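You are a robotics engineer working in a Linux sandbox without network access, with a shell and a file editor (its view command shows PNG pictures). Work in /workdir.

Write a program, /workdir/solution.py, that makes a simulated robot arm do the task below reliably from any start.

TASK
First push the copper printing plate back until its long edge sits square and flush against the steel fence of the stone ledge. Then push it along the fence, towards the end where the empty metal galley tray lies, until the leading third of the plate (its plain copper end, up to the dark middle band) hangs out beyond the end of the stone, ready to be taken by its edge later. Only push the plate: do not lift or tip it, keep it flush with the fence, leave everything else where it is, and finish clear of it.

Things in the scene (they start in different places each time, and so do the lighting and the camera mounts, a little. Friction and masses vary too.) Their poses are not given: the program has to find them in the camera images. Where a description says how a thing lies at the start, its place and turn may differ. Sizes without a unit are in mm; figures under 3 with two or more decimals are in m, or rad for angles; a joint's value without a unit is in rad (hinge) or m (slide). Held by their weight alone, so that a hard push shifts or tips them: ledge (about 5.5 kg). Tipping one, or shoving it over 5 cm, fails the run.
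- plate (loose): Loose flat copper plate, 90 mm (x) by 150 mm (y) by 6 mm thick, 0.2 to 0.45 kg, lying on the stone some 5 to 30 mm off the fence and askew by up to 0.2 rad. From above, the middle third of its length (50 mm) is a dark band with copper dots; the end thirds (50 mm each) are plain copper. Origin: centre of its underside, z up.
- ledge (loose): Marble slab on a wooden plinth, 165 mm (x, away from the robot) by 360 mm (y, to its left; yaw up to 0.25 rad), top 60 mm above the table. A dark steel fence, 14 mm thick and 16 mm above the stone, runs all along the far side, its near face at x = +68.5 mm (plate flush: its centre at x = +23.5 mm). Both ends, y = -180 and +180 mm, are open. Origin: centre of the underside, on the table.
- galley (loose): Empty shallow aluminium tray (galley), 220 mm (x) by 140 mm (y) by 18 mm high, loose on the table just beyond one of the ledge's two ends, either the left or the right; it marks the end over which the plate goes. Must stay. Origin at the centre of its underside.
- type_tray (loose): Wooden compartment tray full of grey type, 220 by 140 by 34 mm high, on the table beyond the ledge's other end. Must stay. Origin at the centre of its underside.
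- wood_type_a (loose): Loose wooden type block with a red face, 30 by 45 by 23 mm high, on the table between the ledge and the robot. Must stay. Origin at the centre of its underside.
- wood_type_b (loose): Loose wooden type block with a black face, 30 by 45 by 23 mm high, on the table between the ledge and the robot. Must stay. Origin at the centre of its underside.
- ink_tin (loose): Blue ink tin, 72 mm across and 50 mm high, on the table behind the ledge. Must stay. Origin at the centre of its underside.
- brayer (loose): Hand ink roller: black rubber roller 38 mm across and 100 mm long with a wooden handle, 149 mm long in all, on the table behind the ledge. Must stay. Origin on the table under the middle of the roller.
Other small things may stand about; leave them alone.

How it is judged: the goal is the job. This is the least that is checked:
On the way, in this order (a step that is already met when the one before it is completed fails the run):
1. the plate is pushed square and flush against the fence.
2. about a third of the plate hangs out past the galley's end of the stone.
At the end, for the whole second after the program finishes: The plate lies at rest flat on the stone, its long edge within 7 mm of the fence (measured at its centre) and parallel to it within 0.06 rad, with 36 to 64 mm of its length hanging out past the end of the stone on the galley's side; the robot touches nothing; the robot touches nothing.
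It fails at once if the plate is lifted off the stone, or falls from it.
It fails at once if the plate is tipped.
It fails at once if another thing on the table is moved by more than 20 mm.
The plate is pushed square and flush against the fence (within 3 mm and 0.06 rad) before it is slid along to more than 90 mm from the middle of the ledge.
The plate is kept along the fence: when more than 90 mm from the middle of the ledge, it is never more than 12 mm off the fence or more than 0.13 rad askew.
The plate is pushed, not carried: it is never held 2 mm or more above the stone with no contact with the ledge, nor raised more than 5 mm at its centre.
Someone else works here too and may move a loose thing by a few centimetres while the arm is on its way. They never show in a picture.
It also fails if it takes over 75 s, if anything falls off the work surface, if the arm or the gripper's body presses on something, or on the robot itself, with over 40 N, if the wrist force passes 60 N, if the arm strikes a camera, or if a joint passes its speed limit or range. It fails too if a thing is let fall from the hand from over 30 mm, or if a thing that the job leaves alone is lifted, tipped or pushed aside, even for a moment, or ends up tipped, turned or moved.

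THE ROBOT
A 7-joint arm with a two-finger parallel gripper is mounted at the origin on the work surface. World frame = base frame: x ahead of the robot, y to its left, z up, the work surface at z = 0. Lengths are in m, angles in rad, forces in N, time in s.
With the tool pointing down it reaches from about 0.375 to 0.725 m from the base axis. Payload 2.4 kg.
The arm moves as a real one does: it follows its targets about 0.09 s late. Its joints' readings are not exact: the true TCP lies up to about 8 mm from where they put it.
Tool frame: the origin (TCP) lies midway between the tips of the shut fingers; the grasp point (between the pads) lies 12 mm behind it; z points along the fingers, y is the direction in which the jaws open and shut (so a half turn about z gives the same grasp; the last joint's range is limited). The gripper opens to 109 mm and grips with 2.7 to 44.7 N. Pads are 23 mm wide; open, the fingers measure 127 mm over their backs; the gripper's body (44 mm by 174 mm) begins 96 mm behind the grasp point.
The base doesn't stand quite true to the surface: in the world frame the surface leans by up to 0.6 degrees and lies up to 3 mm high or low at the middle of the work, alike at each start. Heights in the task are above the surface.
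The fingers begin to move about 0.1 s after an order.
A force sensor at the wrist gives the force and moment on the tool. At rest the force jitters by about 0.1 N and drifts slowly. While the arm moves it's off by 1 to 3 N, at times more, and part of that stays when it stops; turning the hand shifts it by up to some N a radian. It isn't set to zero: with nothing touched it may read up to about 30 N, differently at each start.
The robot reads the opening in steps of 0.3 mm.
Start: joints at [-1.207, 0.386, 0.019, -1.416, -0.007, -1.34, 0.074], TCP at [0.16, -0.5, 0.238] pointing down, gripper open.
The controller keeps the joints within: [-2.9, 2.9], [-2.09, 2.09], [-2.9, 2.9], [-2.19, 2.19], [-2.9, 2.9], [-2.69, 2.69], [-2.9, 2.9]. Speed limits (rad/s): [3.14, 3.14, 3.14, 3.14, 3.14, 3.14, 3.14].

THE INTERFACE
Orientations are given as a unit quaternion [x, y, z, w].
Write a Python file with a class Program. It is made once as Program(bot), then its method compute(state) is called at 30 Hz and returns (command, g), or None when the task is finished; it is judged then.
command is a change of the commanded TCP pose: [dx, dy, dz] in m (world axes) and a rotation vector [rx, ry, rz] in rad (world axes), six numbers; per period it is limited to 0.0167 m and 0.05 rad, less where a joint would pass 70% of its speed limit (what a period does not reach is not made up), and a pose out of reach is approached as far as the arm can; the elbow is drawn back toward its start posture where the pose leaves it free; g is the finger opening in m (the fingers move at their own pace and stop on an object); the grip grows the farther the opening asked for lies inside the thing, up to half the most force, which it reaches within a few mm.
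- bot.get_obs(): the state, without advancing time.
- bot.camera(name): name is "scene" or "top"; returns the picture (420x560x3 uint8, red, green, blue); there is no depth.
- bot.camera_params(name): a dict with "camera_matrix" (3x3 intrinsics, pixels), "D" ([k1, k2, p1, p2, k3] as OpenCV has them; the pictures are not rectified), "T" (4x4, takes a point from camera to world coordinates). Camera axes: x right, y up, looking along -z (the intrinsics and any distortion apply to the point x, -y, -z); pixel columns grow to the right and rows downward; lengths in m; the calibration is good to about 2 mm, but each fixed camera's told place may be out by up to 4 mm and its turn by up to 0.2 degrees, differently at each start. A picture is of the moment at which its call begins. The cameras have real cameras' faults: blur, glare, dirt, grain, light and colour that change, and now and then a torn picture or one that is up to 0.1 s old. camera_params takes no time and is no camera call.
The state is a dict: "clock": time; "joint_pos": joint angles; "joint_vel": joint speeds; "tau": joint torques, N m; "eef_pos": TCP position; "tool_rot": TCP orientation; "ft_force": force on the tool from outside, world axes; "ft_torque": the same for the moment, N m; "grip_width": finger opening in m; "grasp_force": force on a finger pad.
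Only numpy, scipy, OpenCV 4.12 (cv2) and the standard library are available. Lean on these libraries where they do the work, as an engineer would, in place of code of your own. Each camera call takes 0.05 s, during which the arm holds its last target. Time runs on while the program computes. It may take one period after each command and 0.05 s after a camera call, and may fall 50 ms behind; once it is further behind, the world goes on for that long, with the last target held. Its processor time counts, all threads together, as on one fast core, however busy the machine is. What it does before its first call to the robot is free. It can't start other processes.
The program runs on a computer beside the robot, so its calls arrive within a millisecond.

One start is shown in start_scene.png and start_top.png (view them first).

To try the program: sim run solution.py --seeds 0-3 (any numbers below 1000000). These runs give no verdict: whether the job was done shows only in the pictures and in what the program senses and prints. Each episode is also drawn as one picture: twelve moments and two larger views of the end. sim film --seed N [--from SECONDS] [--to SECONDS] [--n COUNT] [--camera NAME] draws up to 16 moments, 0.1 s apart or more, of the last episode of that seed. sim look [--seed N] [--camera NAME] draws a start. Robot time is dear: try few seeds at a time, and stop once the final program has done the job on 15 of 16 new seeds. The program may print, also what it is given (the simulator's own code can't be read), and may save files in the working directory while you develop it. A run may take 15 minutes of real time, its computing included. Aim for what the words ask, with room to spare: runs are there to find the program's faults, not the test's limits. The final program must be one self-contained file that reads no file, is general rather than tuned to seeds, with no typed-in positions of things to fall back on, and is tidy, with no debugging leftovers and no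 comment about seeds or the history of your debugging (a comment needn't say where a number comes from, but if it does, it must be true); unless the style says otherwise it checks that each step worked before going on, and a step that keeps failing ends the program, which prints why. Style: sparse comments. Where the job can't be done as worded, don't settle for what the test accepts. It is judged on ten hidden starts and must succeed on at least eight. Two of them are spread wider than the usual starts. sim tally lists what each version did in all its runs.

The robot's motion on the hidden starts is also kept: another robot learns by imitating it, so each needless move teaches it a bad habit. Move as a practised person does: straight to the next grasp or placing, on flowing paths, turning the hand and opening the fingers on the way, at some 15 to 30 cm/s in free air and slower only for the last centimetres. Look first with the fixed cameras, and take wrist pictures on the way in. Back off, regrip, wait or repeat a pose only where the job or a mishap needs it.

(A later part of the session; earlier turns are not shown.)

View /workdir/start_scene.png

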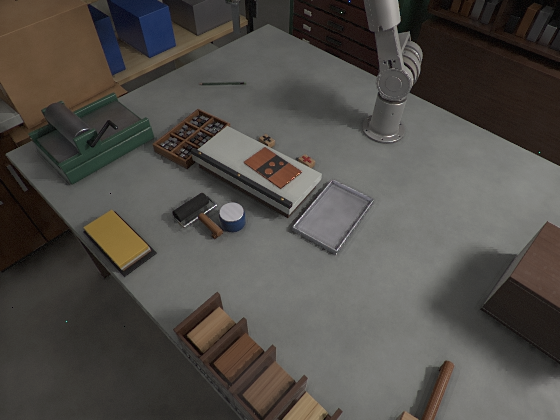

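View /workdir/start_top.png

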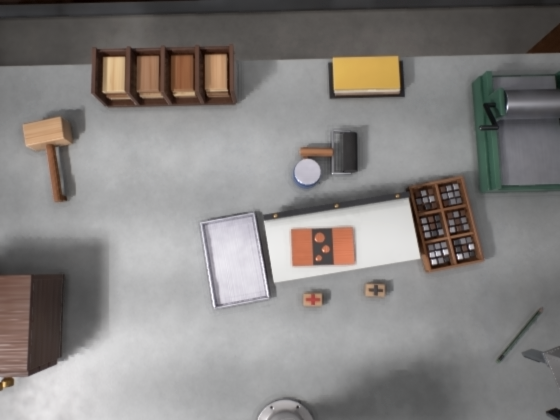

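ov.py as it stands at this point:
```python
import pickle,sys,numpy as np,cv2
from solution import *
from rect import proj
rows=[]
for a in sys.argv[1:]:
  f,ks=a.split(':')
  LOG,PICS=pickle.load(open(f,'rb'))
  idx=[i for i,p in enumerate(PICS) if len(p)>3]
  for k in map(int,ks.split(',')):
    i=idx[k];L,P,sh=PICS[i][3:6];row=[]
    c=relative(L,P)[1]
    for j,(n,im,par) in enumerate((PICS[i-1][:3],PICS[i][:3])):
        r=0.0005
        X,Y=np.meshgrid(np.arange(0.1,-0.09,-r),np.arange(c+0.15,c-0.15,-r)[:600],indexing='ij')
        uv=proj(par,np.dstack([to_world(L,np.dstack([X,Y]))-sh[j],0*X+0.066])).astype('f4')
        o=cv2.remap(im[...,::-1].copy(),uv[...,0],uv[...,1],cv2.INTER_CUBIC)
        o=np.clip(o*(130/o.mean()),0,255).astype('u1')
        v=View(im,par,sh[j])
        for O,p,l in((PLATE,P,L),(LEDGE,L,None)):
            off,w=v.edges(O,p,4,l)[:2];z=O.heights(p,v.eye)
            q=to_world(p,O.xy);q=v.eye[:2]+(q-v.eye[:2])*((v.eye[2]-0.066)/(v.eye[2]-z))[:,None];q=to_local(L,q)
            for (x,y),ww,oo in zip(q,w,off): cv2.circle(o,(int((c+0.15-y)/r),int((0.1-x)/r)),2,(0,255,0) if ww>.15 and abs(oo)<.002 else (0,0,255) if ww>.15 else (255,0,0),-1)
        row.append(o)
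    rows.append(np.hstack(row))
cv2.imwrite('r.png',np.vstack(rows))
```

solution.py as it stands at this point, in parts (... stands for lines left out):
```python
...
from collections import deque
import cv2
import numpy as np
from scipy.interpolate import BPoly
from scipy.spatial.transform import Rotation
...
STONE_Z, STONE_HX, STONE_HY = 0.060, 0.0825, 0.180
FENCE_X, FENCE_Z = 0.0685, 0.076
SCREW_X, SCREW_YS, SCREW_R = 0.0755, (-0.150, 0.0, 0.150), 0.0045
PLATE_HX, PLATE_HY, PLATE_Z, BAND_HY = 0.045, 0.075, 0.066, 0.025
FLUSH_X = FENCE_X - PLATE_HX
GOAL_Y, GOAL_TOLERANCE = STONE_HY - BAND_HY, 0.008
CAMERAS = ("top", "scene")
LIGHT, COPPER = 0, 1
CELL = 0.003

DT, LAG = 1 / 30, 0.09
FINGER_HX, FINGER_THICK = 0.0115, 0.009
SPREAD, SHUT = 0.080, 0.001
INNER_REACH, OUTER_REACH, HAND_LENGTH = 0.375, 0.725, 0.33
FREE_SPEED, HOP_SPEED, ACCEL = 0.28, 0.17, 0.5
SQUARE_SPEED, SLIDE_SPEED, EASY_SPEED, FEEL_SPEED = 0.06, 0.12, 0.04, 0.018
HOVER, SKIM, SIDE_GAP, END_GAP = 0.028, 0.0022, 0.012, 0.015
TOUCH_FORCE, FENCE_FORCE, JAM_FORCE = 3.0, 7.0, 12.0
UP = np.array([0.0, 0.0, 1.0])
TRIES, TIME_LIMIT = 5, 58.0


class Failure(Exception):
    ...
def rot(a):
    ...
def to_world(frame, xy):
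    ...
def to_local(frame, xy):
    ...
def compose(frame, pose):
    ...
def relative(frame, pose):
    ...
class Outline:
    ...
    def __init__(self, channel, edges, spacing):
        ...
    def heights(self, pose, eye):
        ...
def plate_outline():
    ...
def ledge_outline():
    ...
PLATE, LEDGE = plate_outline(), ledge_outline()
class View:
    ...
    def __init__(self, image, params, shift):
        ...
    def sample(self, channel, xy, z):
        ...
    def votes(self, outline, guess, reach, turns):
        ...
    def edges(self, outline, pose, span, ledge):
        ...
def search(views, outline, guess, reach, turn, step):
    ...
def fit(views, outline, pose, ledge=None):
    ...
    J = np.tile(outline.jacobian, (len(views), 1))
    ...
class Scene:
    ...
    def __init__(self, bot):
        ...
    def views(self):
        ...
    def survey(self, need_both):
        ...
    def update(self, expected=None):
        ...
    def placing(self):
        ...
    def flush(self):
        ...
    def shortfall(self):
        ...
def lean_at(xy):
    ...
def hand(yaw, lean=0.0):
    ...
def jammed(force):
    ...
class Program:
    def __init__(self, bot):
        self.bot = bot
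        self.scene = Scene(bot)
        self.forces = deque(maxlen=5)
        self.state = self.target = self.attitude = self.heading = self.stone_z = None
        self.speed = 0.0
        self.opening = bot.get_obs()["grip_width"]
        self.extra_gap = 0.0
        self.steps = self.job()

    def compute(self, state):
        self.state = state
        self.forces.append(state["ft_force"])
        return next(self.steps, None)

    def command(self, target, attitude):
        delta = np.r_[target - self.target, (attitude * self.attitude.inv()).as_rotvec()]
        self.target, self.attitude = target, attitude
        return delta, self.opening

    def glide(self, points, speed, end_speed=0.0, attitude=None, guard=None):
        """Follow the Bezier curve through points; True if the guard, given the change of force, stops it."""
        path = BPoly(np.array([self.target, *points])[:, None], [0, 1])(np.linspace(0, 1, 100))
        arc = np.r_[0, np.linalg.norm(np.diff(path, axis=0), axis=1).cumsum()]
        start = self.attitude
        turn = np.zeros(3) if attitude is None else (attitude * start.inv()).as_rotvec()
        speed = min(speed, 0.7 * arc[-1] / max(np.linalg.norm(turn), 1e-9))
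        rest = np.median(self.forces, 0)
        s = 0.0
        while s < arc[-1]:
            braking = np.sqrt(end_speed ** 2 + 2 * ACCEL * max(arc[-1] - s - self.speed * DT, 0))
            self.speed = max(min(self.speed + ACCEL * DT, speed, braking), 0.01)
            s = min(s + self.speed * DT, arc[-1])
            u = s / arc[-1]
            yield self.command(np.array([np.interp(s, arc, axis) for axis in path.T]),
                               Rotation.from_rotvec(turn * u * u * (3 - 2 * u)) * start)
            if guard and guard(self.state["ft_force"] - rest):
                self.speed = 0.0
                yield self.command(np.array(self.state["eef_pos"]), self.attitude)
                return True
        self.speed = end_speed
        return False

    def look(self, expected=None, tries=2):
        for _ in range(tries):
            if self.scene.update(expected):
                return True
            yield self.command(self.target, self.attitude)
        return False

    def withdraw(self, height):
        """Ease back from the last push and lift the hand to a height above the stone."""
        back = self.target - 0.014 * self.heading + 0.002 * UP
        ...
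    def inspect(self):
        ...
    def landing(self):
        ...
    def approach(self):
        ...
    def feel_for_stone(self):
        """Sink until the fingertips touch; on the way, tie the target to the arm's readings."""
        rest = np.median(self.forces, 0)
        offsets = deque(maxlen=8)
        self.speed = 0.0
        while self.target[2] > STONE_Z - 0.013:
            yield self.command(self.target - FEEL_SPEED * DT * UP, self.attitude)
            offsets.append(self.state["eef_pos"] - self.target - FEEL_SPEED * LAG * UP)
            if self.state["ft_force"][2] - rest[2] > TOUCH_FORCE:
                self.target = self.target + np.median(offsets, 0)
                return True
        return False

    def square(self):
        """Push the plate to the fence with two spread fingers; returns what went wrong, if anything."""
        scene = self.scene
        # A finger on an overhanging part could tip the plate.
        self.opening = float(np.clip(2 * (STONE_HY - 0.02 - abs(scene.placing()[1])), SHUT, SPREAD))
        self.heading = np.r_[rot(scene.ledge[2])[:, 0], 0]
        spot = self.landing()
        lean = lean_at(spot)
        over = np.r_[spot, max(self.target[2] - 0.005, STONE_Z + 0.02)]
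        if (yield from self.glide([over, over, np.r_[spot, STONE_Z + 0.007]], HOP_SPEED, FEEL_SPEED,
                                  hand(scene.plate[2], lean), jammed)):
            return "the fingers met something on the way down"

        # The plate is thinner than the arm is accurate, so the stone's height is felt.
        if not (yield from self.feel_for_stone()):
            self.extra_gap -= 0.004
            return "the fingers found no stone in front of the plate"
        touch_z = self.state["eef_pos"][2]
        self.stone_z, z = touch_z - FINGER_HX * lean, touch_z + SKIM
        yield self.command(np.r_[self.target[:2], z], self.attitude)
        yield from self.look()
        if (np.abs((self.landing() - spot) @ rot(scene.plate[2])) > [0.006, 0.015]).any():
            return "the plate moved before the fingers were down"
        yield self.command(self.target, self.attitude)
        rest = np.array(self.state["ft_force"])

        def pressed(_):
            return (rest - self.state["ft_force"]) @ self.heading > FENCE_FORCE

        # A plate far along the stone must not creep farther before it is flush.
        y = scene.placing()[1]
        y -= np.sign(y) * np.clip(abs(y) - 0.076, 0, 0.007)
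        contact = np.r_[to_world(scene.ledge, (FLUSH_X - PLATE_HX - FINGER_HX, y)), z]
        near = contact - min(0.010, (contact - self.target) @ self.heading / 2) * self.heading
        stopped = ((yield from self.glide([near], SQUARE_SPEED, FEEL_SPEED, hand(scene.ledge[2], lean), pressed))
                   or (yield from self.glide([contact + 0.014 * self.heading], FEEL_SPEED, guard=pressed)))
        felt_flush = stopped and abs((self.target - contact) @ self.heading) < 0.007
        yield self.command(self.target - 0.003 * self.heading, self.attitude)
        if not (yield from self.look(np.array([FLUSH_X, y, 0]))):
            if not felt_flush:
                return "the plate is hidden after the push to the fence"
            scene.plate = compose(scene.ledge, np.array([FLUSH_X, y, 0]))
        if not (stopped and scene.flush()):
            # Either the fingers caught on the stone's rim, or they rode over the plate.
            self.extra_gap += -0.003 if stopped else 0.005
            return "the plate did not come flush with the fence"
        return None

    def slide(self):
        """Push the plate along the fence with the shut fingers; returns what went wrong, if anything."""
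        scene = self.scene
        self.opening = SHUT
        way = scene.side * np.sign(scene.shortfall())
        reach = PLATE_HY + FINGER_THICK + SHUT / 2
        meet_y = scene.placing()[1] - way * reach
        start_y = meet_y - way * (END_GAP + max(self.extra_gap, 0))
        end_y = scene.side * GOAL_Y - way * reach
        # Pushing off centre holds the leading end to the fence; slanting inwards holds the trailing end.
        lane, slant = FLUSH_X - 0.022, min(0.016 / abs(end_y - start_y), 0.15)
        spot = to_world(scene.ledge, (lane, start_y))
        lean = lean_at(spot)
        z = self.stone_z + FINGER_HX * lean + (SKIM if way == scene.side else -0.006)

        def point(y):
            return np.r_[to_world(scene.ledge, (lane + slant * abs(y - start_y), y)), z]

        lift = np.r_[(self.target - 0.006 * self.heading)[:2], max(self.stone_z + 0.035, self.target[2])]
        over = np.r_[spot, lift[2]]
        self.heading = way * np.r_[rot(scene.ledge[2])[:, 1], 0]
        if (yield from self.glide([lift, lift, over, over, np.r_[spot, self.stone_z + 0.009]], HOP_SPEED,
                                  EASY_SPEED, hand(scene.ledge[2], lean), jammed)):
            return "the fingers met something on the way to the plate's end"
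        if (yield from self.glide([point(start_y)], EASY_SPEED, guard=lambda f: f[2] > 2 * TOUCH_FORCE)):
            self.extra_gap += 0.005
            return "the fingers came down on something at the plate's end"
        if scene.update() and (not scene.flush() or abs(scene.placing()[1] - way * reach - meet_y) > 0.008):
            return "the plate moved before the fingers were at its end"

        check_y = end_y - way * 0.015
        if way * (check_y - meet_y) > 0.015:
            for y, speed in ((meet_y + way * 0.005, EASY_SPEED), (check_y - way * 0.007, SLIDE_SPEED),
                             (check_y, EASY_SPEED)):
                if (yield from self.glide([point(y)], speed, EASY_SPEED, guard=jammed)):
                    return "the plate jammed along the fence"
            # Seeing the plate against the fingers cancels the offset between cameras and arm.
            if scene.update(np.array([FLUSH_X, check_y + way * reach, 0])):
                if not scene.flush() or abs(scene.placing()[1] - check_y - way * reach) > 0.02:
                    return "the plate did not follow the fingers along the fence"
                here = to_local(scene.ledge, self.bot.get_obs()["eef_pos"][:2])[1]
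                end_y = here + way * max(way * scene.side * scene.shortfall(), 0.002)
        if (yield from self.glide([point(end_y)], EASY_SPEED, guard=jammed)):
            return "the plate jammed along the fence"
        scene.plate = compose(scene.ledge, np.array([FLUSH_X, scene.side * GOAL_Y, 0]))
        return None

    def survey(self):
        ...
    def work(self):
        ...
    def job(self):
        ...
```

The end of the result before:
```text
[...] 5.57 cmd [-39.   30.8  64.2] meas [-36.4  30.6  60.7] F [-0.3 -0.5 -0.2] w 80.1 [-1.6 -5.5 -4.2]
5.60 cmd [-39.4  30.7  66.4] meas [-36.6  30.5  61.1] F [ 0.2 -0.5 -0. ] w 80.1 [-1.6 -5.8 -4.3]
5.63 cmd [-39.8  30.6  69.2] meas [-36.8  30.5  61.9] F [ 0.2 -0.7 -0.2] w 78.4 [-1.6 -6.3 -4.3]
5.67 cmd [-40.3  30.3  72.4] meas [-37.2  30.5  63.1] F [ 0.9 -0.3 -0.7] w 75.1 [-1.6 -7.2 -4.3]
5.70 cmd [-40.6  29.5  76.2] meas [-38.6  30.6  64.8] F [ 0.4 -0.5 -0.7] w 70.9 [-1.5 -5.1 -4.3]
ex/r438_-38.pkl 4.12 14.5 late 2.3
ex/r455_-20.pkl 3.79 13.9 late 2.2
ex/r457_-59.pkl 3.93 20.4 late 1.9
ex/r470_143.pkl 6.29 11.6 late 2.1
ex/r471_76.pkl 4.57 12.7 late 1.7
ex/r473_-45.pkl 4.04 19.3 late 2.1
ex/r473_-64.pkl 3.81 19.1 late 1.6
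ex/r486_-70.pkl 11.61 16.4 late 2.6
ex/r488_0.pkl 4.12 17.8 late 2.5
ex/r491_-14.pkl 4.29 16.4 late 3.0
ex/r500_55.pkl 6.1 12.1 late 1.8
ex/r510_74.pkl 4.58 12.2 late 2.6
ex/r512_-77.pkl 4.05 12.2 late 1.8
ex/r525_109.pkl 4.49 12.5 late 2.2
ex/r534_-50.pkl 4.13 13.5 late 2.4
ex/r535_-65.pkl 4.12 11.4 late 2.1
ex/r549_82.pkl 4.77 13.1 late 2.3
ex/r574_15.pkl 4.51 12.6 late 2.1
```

```bash
cd /workdir; python3 - <<'E'
s=open('solution.py').read()
def R(a,b):
    global s
    assert s.count(a)==1,a
    s=s.replace(a,b)
R("self.heading = self.stone_z = None","self.heading = self.stone_z = self.zero = None")
R('''    def command(self''','''    def tare(self):
        self.zero = np.median(self.forces, 0)

    def force(self):
        return self.state["ft_force"] - self.zero

    def command(self''')
R("True if the guard, given the change of force, stops it.","True if the guard, given the wrist force, stops it.")
R('''        rest = np.median(self.forces, 0)
        s = 0.0''','''        s = 0.0''')
R('guard(self.state["ft_force"] - rest)','guard(self.force())')
R('''        rest = np.median(self.forces, 0)
        offsets''','''        self.tare()
        offsets''')
R('self.state["ft_force"][2] - rest[2] > TOUCH_FORCE','self.force()[2] > TOUCH_FORCE')
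R("self.target - FEEL_SPEED * DT * UP","self.target - TOUCH_SPEED * DT * UP")
R("self.target - FEEL_SPEED * LAG * UP","self.target - TOUCH_SPEED * LAG * UP")
R("STONE_Z + 0.007]], HOP_SPEED, FEEL_SPEED,","STONE_Z + 0.006]], HOP_SPEED, TOUCH_SPEED,")
R("SQUARE_SPEED, SLIDE_SPEED, EASY_SPEED, FEEL_SPEED = 0.06, 0.12, 0.04, 0.018","SQUARE_SPEED, SLIDE_SPEED = 0.06, 0.12\nEASY_SPEED, FEEL_SPEED, TOUCH_SPEED = 0.04, 0.018, 0.014")
R('''        yield self.command(self.target, self.attitude)
        rest = np.array(self.state["ft_force"])

        def pressed(_):
            return (rest - self.state["ft_force"]) @ self.heading > FENCE_FORCE
''','''
        def pressed(force):
            return -force @ self.heading > FENCE_FORCE
''')
R('''        over = np.r_[spot, max(self.target[2] - 0.005, STONE_Z + 0.02)]
''','''        over = np.r_[spot, max(self.target[2] - 0.005, STONE_Z + 0.02)]
        self.tare()
''')
R('''        if (yield from self.glide([point(start_y)]''','''        self.tare()
        if (yield from self.glide([point(start_y)]''')
open('solution.py','w').write(s)
E
sed -n '/^def lean_at/,$p' solution.py; python3 -m pyflakes solution.py 2>&1 | head -3; awk 'length>120' solution.py
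```

```text
def lean_at(xy):
    """Close to the base the hand leans outwards, to keep the elbow off its limit."""
    return float(np.clip((INNER_REACH - np.hypot(*xy[:2])) / HAND_LENGTH, 0, 0.25))


def hand(yaw, lean=0.0):
    return Rotation.from_euler("xyz", [np.pi, lean, yaw])


def jammed(force):
    return np.linalg.norm(force) > JAM_FORCE


class Program:
    def __init__(self, bot):
        self.bot = bot
        self.scene = Scene(bot)
        self.forces = deque(maxlen=5)
        self.state = self.target = self.attitude = self.heading = self.stone_z = self.zero = None
        self.speed = 0.0
        self.opening = bot.get_obs()["grip_width"]
        self.extra_gap = 0.0
        self.steps = self.job()

    def compute(self, state):
        self.state = state
        self.forces.append(state["ft_force"])
        return next(self.steps, None)

    def tare(self):
        self.zero = np.median(self.forces, 0)

    def force(self):
        return self.state["ft_force"] - self.zero

    def command(self, target, attitude):
        delta = np.r_[target - self.target, (attitude * self.attitude.inv()).as_rotvec()]
        self.target, self.attitude = target, attitude
        return delta, self.opening

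    def glide(self, points, speed, end_speed=0.0, attitude=None, guard=None):
        """Follow the Bezier curve through points; True if the guard, given the wrist force, stops it."""
        path = BPoly(np.array([self.target, *points])[:, None], [0, 1])(np.linspace(0, 1, 100))
        arc = np.r_[0, np.linalg.norm(np.diff(path, axis=0), axis=1).cumsum()]
        start = self.attitude
        turn = np.zeros(3) if attitude is None else (attitude * start.inv()).as_rotvec()
        speed = min(speed, 0.7 * arc[-1] / max(np.linalg.norm(turn), 1e-9))
        s = 0.0
        while s < arc[-1]:
            braking = np.sqrt(end_speed ** 2 + 2 * ACCEL * max(arc[-1] - s - self.speed * DT, 0))
            self.speed = max(min(self.speed + ACCEL * DT, speed, braking), 0.01)
            s = min(s + self.speed * DT, arc[-1])
            u = s / arc[-1]
            yield self.command(np.array([np.interp(s, arc, axis) for axis in path.T]),
                               Rotation.from_rotvec(turn * u * u * (3 - 2 * u)) * start)
            if guard and guard(self.force()):
                self.speed = 0.0
                yield self.command(np.array(self.state["eef_pos"]), self.attitude)
                return True
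        self.speed = end_speed
        return False

    def look(self, expected=None, tries=2):
        for _ in range(tries):
            if self.scene.update(expected):
                return True
            yield self.command(self.target, self.attitude)
        return False

    def withdraw(self, height):
        """Ease back from the last push and lift the hand to a height above the stone."""
        back = self.target - 0.014 * self.heading + 0.002 * UP
        top = np.r_[(self.target - 0.02 * self.heading)[:2], max(STONE_Z + height, back[2])]
        yield from self.glide([back, back, top], HOP_SPEED)

    def inspect(self):
        """Look at the plate; only if the arm hides it, swing aside first."""
        if (yield from self.look()):
            return True
        aside = np.r_[to_world(self.scene.ledge, (0, -0.2 * np.sign(self.scene.placing()[1]))), STONE_Z + 0.16]
        yield from self.glide([np.r_[self.target[:2], aside[2]], aside], FREE_SPEED)
        return (yield from self.look(tries=6))

    def landing(self):
        """Where the spread fingers go down: before the plate's near edge, but still over the stone."""
        x, _, yaw = self.scene.placing()
        room = STONE_HX + x - PLATE_HX + abs(yaw) * SPREAD / 2
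        gap = np.clip(room / 2, 0.008, SIDE_GAP) + self.extra_gap
        return to_world(self.scene.plate, (-PLATE_HX - FINGER_HX - gap, 0))

    def approach(self):
        self.opening = SPREAD
        above = np.r_[self.landing(), STONE_Z + HOVER]
        middle = (self.target + above) / 2
        middle[:2] *= (np.hypot(*self.target[:2]) + np.hypot(*above[:2])) / 2 / np.hypot(*middle[:2])
        middle[2] = self.target[2]
        yield from self.glide([middle, np.r_[above[:2], middle[2] - 0.03], above],
                              FREE_SPEED, 0.05, hand(self.scene.plate[2], lean_at(above)))
        yield from self.look()

    def feel_for_stone(self):
        """Sink until the fingertips touch; on the way, tie the target to the arm's readings."""
        self.tare()
        offsets = deque(maxlen=8)
        self.speed = 0.0
        while self.target[2] > STONE_Z - 0.013:
            yield self.command(self.target - TOUCH_SPEED * DT * UP, self.attitude)
            offsets.append(self.state["eef_pos"] - self.target - TOUCH_SPEED * LAG * UP)
            if self.force()[2] > TOUCH_FORCE:
                self.target = self.target + np.median(offsets, 0)
                return True
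        return False

    def square(self):
        """Push the plate to the fence with two spread fingers; returns what went wrong, if anything."""
        scene = self.scene
        # A finger on an overhanging part could tip the plate.
        self.opening = float(np.clip(2 * (STONE_HY - 0.02 - abs(scene.placing()[1])), SHUT, SPREAD))
        self.heading = np.r_[rot(scene.ledge[2])[:, 0], 0]
        spot = self.landing()
        lean = lean_at(spot)
        over = np.r_[spot, max(self.target[2] - 0.005, STONE_Z + 0.02)]
        self.tare()
        if (yield from self.glide([over, over, np.r_[spot, STONE_Z + 0.006]], HOP_SPEED, TOUCH_SPEED,
                                  hand(scene.plate[2], lean), jammed)):
            return "the fingers met something on the way down"

        # The plate is thinner than the arm is accurate, so the stone's height is felt.
        if not (yield from self.feel_for_stone()):
            self.extra_gap -= 0.004
            return "the fingers found no stone in front of the plate"
        touch_z = self.state["eef_pos"][2]
        self.stone_z, z = touch_z - FINGER_HX * lean, touch_z + SKIM
        yield self.command(np.r_[self.target[:2], z], self.attitude)
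        yield from self.look()
        if (np.abs((self.landing() - spot) @ rot(scene.plate[2])) > [0.006, 0.015]).any():
            return "the plate moved before the fingers were down"

        def pressed(force):
            return -force @ self.heading > FENCE_FORCE

        # A plate far along the stone must not creep farther before it is flush.
        y = scene.placing()[1]
        y -= np.sign(y) * np.clip(abs(y) - 0.076, 0, 0.007)
        contact = np.r_[to_world(scene.ledge, (FLUSH_X - PLATE_HX - FINGER_HX, y)), z]
        near = contact - min(0.010, (contact - self.target) @ self.heading / 2) * self.heading
        stopped = ((yield from self.glide([near], SQUARE_SPEED, FEEL_SPEED, hand(scene.ledge[2], lean), pressed))
                   or (yield from self.glide([contact + 0.014 * self.heading], FEEL_SPEED, guard=pressed)))
        felt_flush = stopped and abs((self.target - contact) @ self.heading) < 0.007
        yield self.command(self.target - 0.003 * self.heading, self.attitude)
        if not (yield from self.look(np.array([FLUSH_X, y, 0]))):
            if not felt_flush:
                return "the plate is hidden after the push to the fence"
            scene.plate = compose(scene.ledge, np.array([FLUSH_X, y, 0]))
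        if not (stopped and scene.flush()):
            # Either the fingers caught on the stone's rim, or they rode over the plate.
            self.extra_gap += -0.003 if stopped else 0.005
            return "the plate did not come flush with the fence"
        return None

    def slide(self):
        """Push the plate along the fence with the shut fingers; returns what went wrong, if anything."""
        scene = self.scene
        self.opening = SHUT
        way = scene.side * np.sign(scene.shortfall())
        reach = PLATE_HY + FINGER_THICK + SHUT / 2
        meet_y = scene.placing()[1] - way * reach
        start_y = meet_y - way * (END_GAP + max(self.extra_gap, 0))
        end_y = scene.side * GOAL_Y - way * reach
        # Pushing off centre holds the leading end to the fence; slanting inwards holds the trailing end.
        lane, slant = FLUSH_X - 0.022, min(0.016 / abs(end_y - start_y), 0.15)
        spot = to_world(scene.ledge, (lane, start_y))
        lean = lean_at(spot)
        z = self.stone_z + FINGER_HX * lean + (SKIM if way == scene.side else -0.006)

        def point(y):
            return np.r_[to_world(scene.ledge, (lane + slant * abs(y - start_y), y)), z]

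        lift = np.r_[(self.target - 0.006 * self.heading)[:2], max(self.stone_z + 0.035, self.target[2])]
        over = np.r_[spot, lift[2]]
        self.heading = way * np.r_[rot(scene.ledge[2])[:, 1], 0]
        if (yield from self.glide([lift, lift, over, over, np.r_[spot, self.stone_z + 0.009]], HOP_SPEED,
                                  EASY_SPEED, hand(scene.ledge[2], lean), jammed)):
            return "the fingers met something on the way to the plate's end"
        self.tare()
        if (yield from self.glide([point(start_y)], EASY_SPEED, guard=lambda f: f[2] > 2 * TOUCH_FORCE)):
            self.extra_gap += 0.005
            return "the fingers came down on something at the plate's end"
        if scene.update() and (not scene.flush() or abs(scene.placing()[1] - way * reach - meet_y) > 0.008):
            return "the plate moved before the fingers were at its end"

        check_y = end_y - way * 0.015
        if way * (check_y - meet_y) > 0.015:
            for y, speed in ((meet_y + way * 0.005, EASY_SPEED), (check_y - way * 0.007, SLIDE_SPEED),
                             (check_y, EASY_SPEED)):
                if (yield from self.glide([point(y)], speed, EASY_SPEED, guard=jammed)):
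                    return "the plate jammed along the fence"
            # Seeing the plate against the fingers cancels the offset between cameras and arm.
            if scene.update(np.array([FLUSH_X, check_y + way * reach, 0])):
                if not scene.flush() or abs(scene.placing()[1] - check_y - way * reach) > 0.02:
                    return "the plate did not follow the fingers along the fence"
                here = to_local(scene.ledge, self.bot.get_obs()["eef_pos"][:2])[1]
                end_y = here + way * max(way * scene.side * scene.shortfall(), 0.002)
        if (yield from self.glide([point(end_y)], EASY_SPEED, guard=jammed)):
            return "the plate jammed along the fence"
        scene.plate = compose(scene.ledge, np.array([FLUSH_X, scene.side * GOAL_Y, 0]))
        return None

    def survey(self):
        for attempt in range(12):
            found = self.scene.survey(need_both=attempt < 2)
            yield np.zeros(6), self.opening
            if found:
                self.target = np.array(self.state["eef_pos"])
                self.attitude = Rotation.from_quat(self.state["tool_rot"])
                return
        raise Failure("the ledge, plate and galley cannot be made out in the pictures")

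    def work(self):
        scene = self.scene
        yield from self.survey()
        yield from self.approach()
        squared = False
        for _ in range(TRIES):
            trouble = None
            if not squared:
                trouble = yield from self.square()
                squared = trouble is None
            if squared and abs(scene.shortfall()) > GOAL_TOLERANCE:
                trouble = yield from self.slide()
            yield from self.withdraw(0.04 if trouble else 0.08)
            if not (yield from self.inspect()):
                raise Failure("the plate can no longer be found in the pictures")
            if squared and scene.flush() and abs(scene.shortfall()) <= GOAL_TOLERANCE:
                overhang = scene.side * scene.placing()[1] + PLATE_HY - STONE_HY
                print(f"Done: the plate is flush and overhangs by {overhang * 1000:.0f} mm.")
                return
            trouble = trouble or "the plate did not end up in place"
            print(f"Setback: {trouble}.")
            squared = squared and scene.flush()
            if self.state["clock"] > TIME_LIMIT:
                break
        raise Failure(trouble)

    def job(self):
        try:
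            yield from self.work()
        except Failure as reason:
            print(f"Stopped: {reason}.")
```

```bash
cd /workdir; python3 - <<'E'
s=open('solution.py').read()
def R(a,b):
    global s
    assert s.count(a)==1,a
    s=s.replace(a,b)
R('''    def landing(self):
        """Where the spread fingers go down: before the plate's near edge, but still over the stone."""
        x, _, yaw = self.scene.placing()
        room = STONE_HX + x - PLATE_HX + abs(yaw) * SPREAD / 2
        gap = np.clip(room / 2, 0.008, SIDE_GAP) + self.extra_gap
''','''    def room(self):
        """Width of bare stone before the plate, at the finger that has more."""
        x, _, yaw = self.scene.placing()
        return STONE_HX + x - PLATE_HX + abs(yaw) * SPREAD / 2

    def landing(self):
        gap = np.clip(self.room() / 2, 0.008, SIDE_GAP) + self.extra_gap
''')
i=s.index('    def square(self)');j=s.index('        def pressed(force)')
s=s[:i]+'''    def set_down(self):
        """Bring the fingertips just above the stone before the plate; returns what went wrong, if anything."""
        scene = self.scene
        spot = self.landing()
        lean = lean_at(spot)
        # The plate is thinner than the arm is accurate, so the height is felt: on bare stone if there is room.
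        on_plate = self.rim_trouble or self.room() < 0.014 + self.extra_gap
        probe, level = (scene.plate[:2], PLATE_Z) if on_plate else (spot, STONE_Z)
        over = np.r_[probe, max(self.target[2] - 0.005, level + 0.02)]
        self.tare()
        if (yield from self.glide([over, over, np.r_[probe, level + 0.006]], HOP_SPEED, TOUCH_SPEED,
                                  hand(scene.plate[2], lean), jammed)):
            return "the fingers met something on the way down"
        if not (yield from self.feel_down(level - 0.013)):
            self.rim_trouble = True
            return "the fingers found nothing to gauge the height on"
        z = self.state["eef_pos"][2] - (level - STONE_Z) + SKIM
        self.stone_z = z - SKIM - FINGER_HX * lean
        if on_plate:
            over = np.r_[spot, z + 0.025]
            yield from self.glide([self.target + 0.02 * UP, over, np.r_[spot, z + 0.008]], HOP_SPEED, EASY_SPEED)
            if (yield from self.glide([np.r_[spot, z]], EASY_SPEED, guard=landed)):
                self.extra_gap += 0.005
                return "the fingers came down on the plate"
        else:
            yield self.command(np.r_[self.target[:2], z], self.attitude)
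        yield from self.look()
        if (np.abs((self.landing() - spot) @ rot(scene.plate[2])) > [0.006, 0.015]).any():
            return "the plate moved before the fingers were down"
        return None

    def square(self):
        """Push the plate to the fence with two spread fingers; returns what went wrong, if anything."""
        scene = self.scene
        # A finger on an overhanging part could tip the plate.
        self.opening = float(np.clip(2 * (STONE_HY - 0.02 - abs(scene.placing()[1])), SHUT, SPREAD))
        self.heading = np.r_[rot(scene.ledge[2])[:, 0], 0]
        trouble = yield from self.set_down()
        if trouble:
            return trouble

'''+s[j:]
R("- FINGER_HX, y)), z]\n        near","- FINGER_HX, y)), self.target[2]]\n        near")
R('''        stopped = ((yield from self.glide([near], SQUARE_SPEED, FEEL_SPEED, hand(scene.ledge[2], lean), pressed))''',
'''        attitude = hand(scene.ledge[2], lean_at(self.target))
        stopped = ((yield from self.glide([near], SQUARE_SPEED, FEEL_SPEED, attitude, pressed))''')
R('''            # Either the fingers caught on the stone's rim, or they rode over the plate.
            self.extra_gap += -0.003 if stopped else 0.005
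''','''            # Either the fingers caught on the stone's rim, or they rode over the plate.
            if stopped:
                self.rim_trouble = True
            else:
                self.extra_gap += 0.005
''')
R("def feel_for_stone(self):","def feel_down(self, floor):")
R("self.target[2] > STONE_Z - 0.013:","self.target[2] > floor:")
R("guard=lambda f: f[2] > 2 * TOUCH_FORCE","guard=landed")
R("class Program:","def landed(force):\n    return force[2] > 2 * TOUCH_FORCE\n\n\nclass Program:")
R("        self.extra_gap = 0.0\n","        self.extra_gap, self.rim_trouble = 0.0, False\n")
R("(END_GAP + max(self.extra_gap, 0))","(END_GAP + self.extra_gap)")
open('solution.py','w').write(s)
E
awk 'length>120' solution.py; cat solution.py hooks.py > faultC.py; cat >> faultC.py <<'E'
_Q=Program
class Program(_Q):
    def survey(s):
        yield from super().survey()
        s.rim_trouble=True; s.extra_gap=0.012
E
sim run faultC.py --seeds 6 | cut -c1-170
```

```text
seed 6: ran (14.26 s, 0.09 s of it while the program computed)
  peaks (forces smoothed over 0.04 s; joint_speed as a share of its limit): {'wrist_N': 10.25, 'joint_speed': 0.18}
  printed:
    survey 0.23 -1 [525.4 110.  -83.2] [-20.  -20.4 -71.9] [ 162.4 -498.8  235.9]
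    look 3.29-3.39 True seen [ 98.6 100. ] dL [ 0.2  0.1 -0.7] dP [-0.2 -0.   0.9] place [-20.3 -20.6 -70.3] tcp [-101.9  -15.2   91.8]
    look 6.06-6.16 True seen [98.6 96.4] dL [-0.  -0.1 -0.1] dP [0.  0.  5.3] place [-20.3 -20.4 -64.9] tcp [-98.3 -14.3  61.8]
    look 7.83-7.92 True seen [ 95.8 100. ] dL [-0.4 -0.   0.2] dP [42.7 -6.8 72.2] place [ 23.3 -23.6   7.2] tcp [-37.5 -19.6  60.6]
    look 9.36-9.46 True seen [ 83.3 100. ] dL [ 0.  -0.3 -0.6] dP [ 0.3  0.  -4.7] place [ 23.6 -23.1   3.1] tcp [ 2.3 87.2 61.6]
    look 11.53-11.62 True seen [84.7 87.5] dL [-0.4  0.8 -3.6] dP [ -10.3 -119.2   -1. ] place [  24.4 -143.4    5.7] tcp [ 16.8 -53.8  61.4]
    look 12.86-12.96 True seen [87.5 91.1] dL [ 0.3 -0.   0.6] dP [ 0.8 -1.3  3.5] place [  24.1 -156.2    2.9] tcp [ 16.1 -43.6 139.9]
    Done: the plate is flush and overhangs by 51 mm.
    stone_z 58.9 /workdir/ex/r525_109.pkl
seed 6 drawn, picture: /workdir/pics/film_40_6.png
1 run
```

```bash
cd /workdir; sim run solution.py --seeds 1000-1007 | grep -v printed
```

```text
seed 1000: ran (12.22 s, 0.12 s of it while the program computed)
  peaks (forces smoothed over 0.04 s; joint_speed as a share of its limit): {'wrist_N': 10.08, 'joint_speed': 0.18}
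    Done: the plate is flush and overhangs by 53 mm.
seed 1001: ran (12.53 s, 0.1 s of it while the program computed)
  peaks (forces smoothed over 0.04 s; joint_speed as a share of its limit): {'wrist_N': 11.48, 'joint_speed': 0.18}
    Done: the plate is flush and overhangs by 52 mm.
seed 1002: ran (12.49 s, 0.09 s of it while the program computed)
  peaks (forces smoothed over 0.04 s; joint_speed as a share of its limit): {'wrist_N': 10.76, 'joint_speed': 0.22}
    Done: the plate is flush and overhangs by 51 mm.
seed 1003: ran (12.15 s, 0.05 s of it while the program computed)
  peaks (forces smoothed over 0.04 s; joint_speed as a share of its limit): {'wrist_N': 11.63, 'joint_speed': 0.17}
    Done: the plate is flush and overhangs by 52 mm.
seed 1004: ran (12.45 s, 0.08 s of it while the program computed)
  peaks (forces smoothed over 0.04 s; joint_speed as a share of its limit): {'wrist_N': 10.64, 'joint_speed': 0.16}
    Done: the plate is flush and overhangs by 51 mm.
seed 1005: ran (11.63 s, 0.07 s of it while the program computed)
  peaks (forces smoothed over 0.04 s; joint_speed as a share of its limit): {'wrist_N': 10.99, 'joint_speed': 0.17}
    Done: the plate is flush and overhangs by 54 mm.
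seed 1006: ran (11.67 s, 0.07 s of it while the program computed)
  peaks (forces smoothed over 0.04 s; joint_speed as a share of its limit): {'wrist_N': 10.36, 'joint_speed': 0.15}
    Done: the plate is flush and overhangs by 53 mm.
seed 1007: ran (25.97 s, 0.07 s of it while the program computed)
  peaks (forces smoothed over 0.04 s; joint_speed as a share of its limit): {'wrist_N': 10.66, 'joint_speed': 0.17}
    Setback: the plate did not come flush with the fence.
    Setback: the plate did not come flush with the fence.
    Setback: the plate did not come flush with the fence.
    Setback: the plate did not come flush with the fence.
    Setback: the plate did not come flush with the fence.
    Stopped: the plate did not come flush with the fence.
seed 1000 drawn, picture: /workdir/pics/film_48_1000.png
seed 1001 drawn, picture: /workdir/pics/film_48_1001.png
seed 1002 drawn, picture: /workdir/pics/film_48_1002.png
seed 1003 drawn, picture: /workdir/pics/film_48_1003.png
seed 1004 drawn, picture: /workdir/pics/film_48_1004.png
seed 1005 drawn, picture: /workdir/pics/film_48_1005.png
seed 1006 drawn, picture: /workdir/pics/film_48_1006.png
seed 1007 drawn, picture: /workdir/pics/film_48_1007.png
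8 run
```

View /workdir/pics/film_48_1007.png

```bash
cd /workdir; cat solution.py hooks.py > dev.py; sim run dev.py --seeds 1007 | cut -c1-170
```

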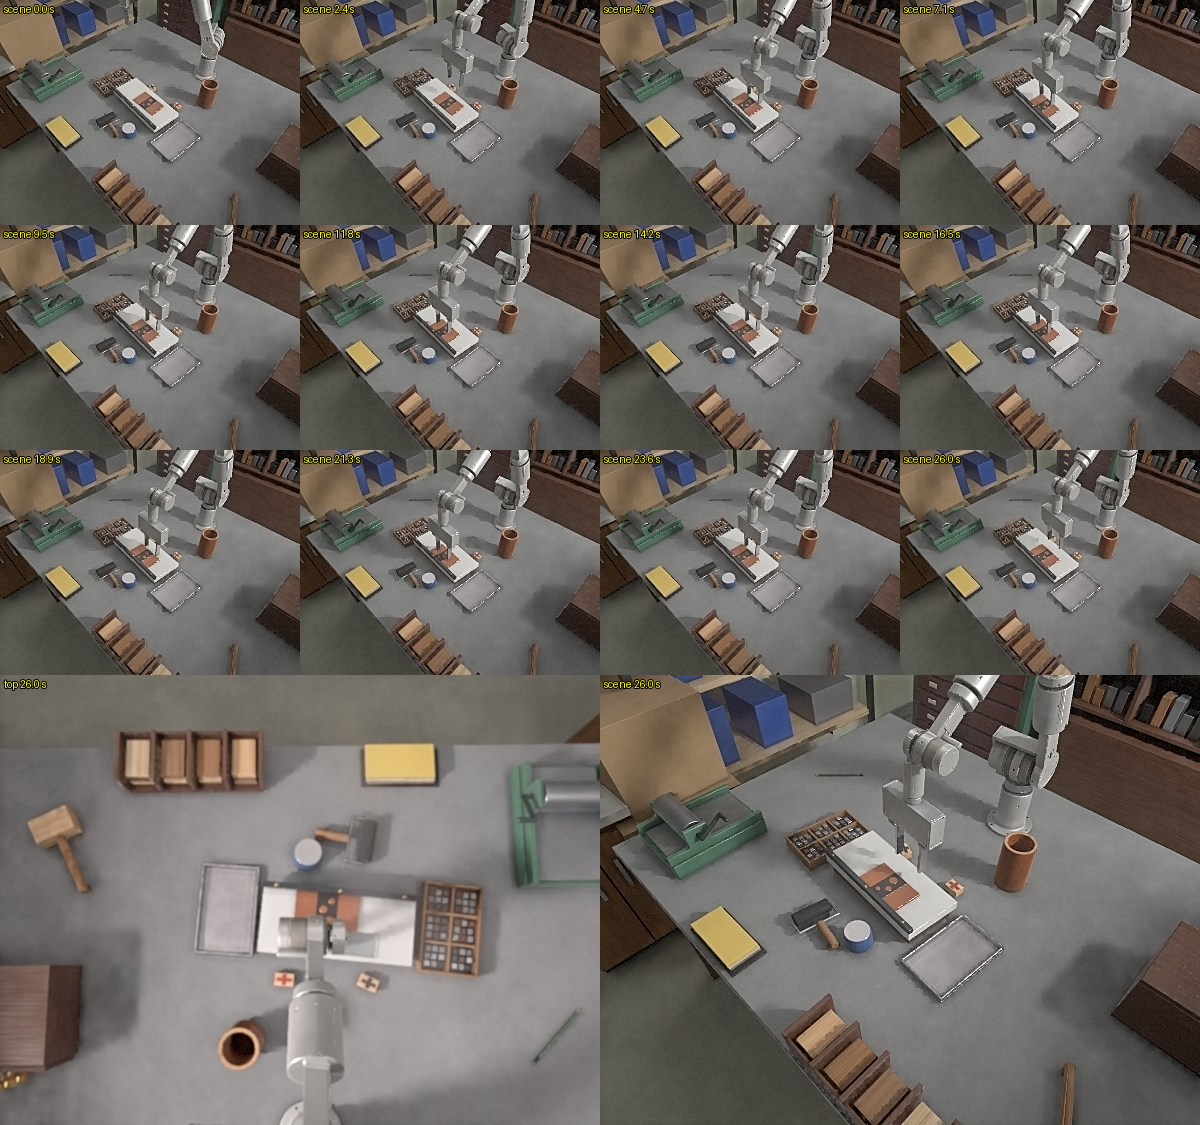

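```text
seed 1007: ran (25.93 s, 0.07 s of it while the program computed)
  peaks (forces smoothed over 0.04 s; joint_speed as a share of its limit): {'wrist_N': 10.56, 'joint_speed': 0.17}
  printed:
    survey 0.20 1 [ 479.4  -68.4 -104.3] [-7.5 27.3 72.9] [ 162.4 -498.8  235.9]
    look 2.77-2.87 True seen [98.6 80.4] dL [ 1.2  0.1 -6.4] dP [-0.4  0.1 -3.2] place [-9.3 27.1 76.2] tcp [-79.9  21.8  92. ]
    look 4.03-4.13 True seen [93.1 87.5] dL [-0.  -0.  -0.6] dP [ 2.2  0.2 -2.9] place [-7.1 27.5 73.9] tcp [-81.   20.2  59.4]
    look 5.63-5.73 True seen [88.9 82.1] dL [-0.1 -0.1  1.4] dP [ 25.9  -2.6 -70.2] place [19.  27.9  2.3] tcp [-35.4  27.7  60.9]
    look 6.43-6.53 True seen [90.3 82.1] dL [ 0.1 -0.   0.4] dP [-0.3  0.   0.4] place [18.6 27.9  2.3] tcp [-58.   27.8 100.1]
    Setback: the plate did not come flush with the fence.
    look 9.10-9.20 True seen [87.5 82.1] dL [-0.1 -0.1  0.2] dP [ 0.2 -0.1  0.9] place [18.9 27.9  3.1] tcp [-49.8  28.2  61.9]
    look 10.17-10.27 True seen [86.1 80.4] dL [ 0.1 -0.   0.2] dP [-0.1 -0.4 13.3] place [18.8 27.5 16.1] tcp [-35.6  27.9  60.5]
    look 10.97-11.07 True seen [86.1 76.8] dL [ 0.   0.1 -0.9] dP [ 0.5  0.2 -8.2] place [19.2 27.7  8.8] tcp [-58.6  28.3  99.8]
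    Setback: the plate did not come flush with the fence.
    look 13.63-13.73 True seen [86.1 82.1] dL [-0.1  0.   0.5] dP [-0.4  0.3 -6.8] place [18.9 28.   1.4] tcp [-49.2  27.9  61.8]
    look 14.67-14.77 True seen [83.3 80.4] dL [ 0.1 -0.2  0.9] dP [ 0.3 -0.6 13.9] place [19.2 27.6 14.4] tcp [-35.6  28.2  60.4]
    look 15.47-15.57 True seen [88.9 80.4] dL [-0.   0.2 -1.6] dP [-0.3  0.3 -7.4] place [18.8 27.7  8.6] tcp [-58.6  28.9  99.8]
    Setback: the plate did not come flush with the fence.
    look 18.13-18.23 True seen [83.3 76.8] dL [-0.   0.   0.8] dP [-0.  -0.  -0.2] place [18.8 27.6  7.6] tcp [-49.6  27.9  61.8]
    look 19.20-19.30 True seen [84.7 82.1] dL [ 0.1 -0.3  0.5] dP [ 0.4 -0.3  2.5] place [19.2 27.6  9.6] tcp [-35.6  28.2  60.3]
    look 20.00-20.10 True seen [87.5 78.6] dL [-0.   0.3 -1.1] dP [-0.2  0.5 -7. ] place [18.9 27.9  3.7] tcp [-58.6  28.7  99.7]
    Setback: the plate did not come flush with the fence.
    look 22.67-22.77 True seen [83.3 76.8] dL [-0.2 -0.1  1.2] dP [ 0.1 -0.3 -3. ] place [19.2 27.8 -0.6] tcp [-49.4  28.7  61.8]
    look 23.73-23.83 True seen [86.1 78.6] dL [ 0.1 -0.  -0.4] dP [-0.3 -0.3 16.1] place [18.8 27.5 15.9] tcp [-35.5  28.4  60.3]
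    look 24.53-24.63 True seen [86.1 80.4] dL [ 0.   0.1 -0.8] dP [  0.1   0.4 -12.1] place [18.8 27.8  4.7] tcp [-58.6  29.1  99.8]
    Setback: the plate did not come flush with the fence.
    Stopped: the plate did not come flush with the fence.
    stone_z 59.1 /workdir/ex/r479_-68.pkl
seed 1007 drawn, picture: /workdir/pics/film_49_1007.png
1 run
```

```bash
cd /workdir; python3 ov.py ex/r479_-68.pkl:0,2,3
```

View /workdir/r.png

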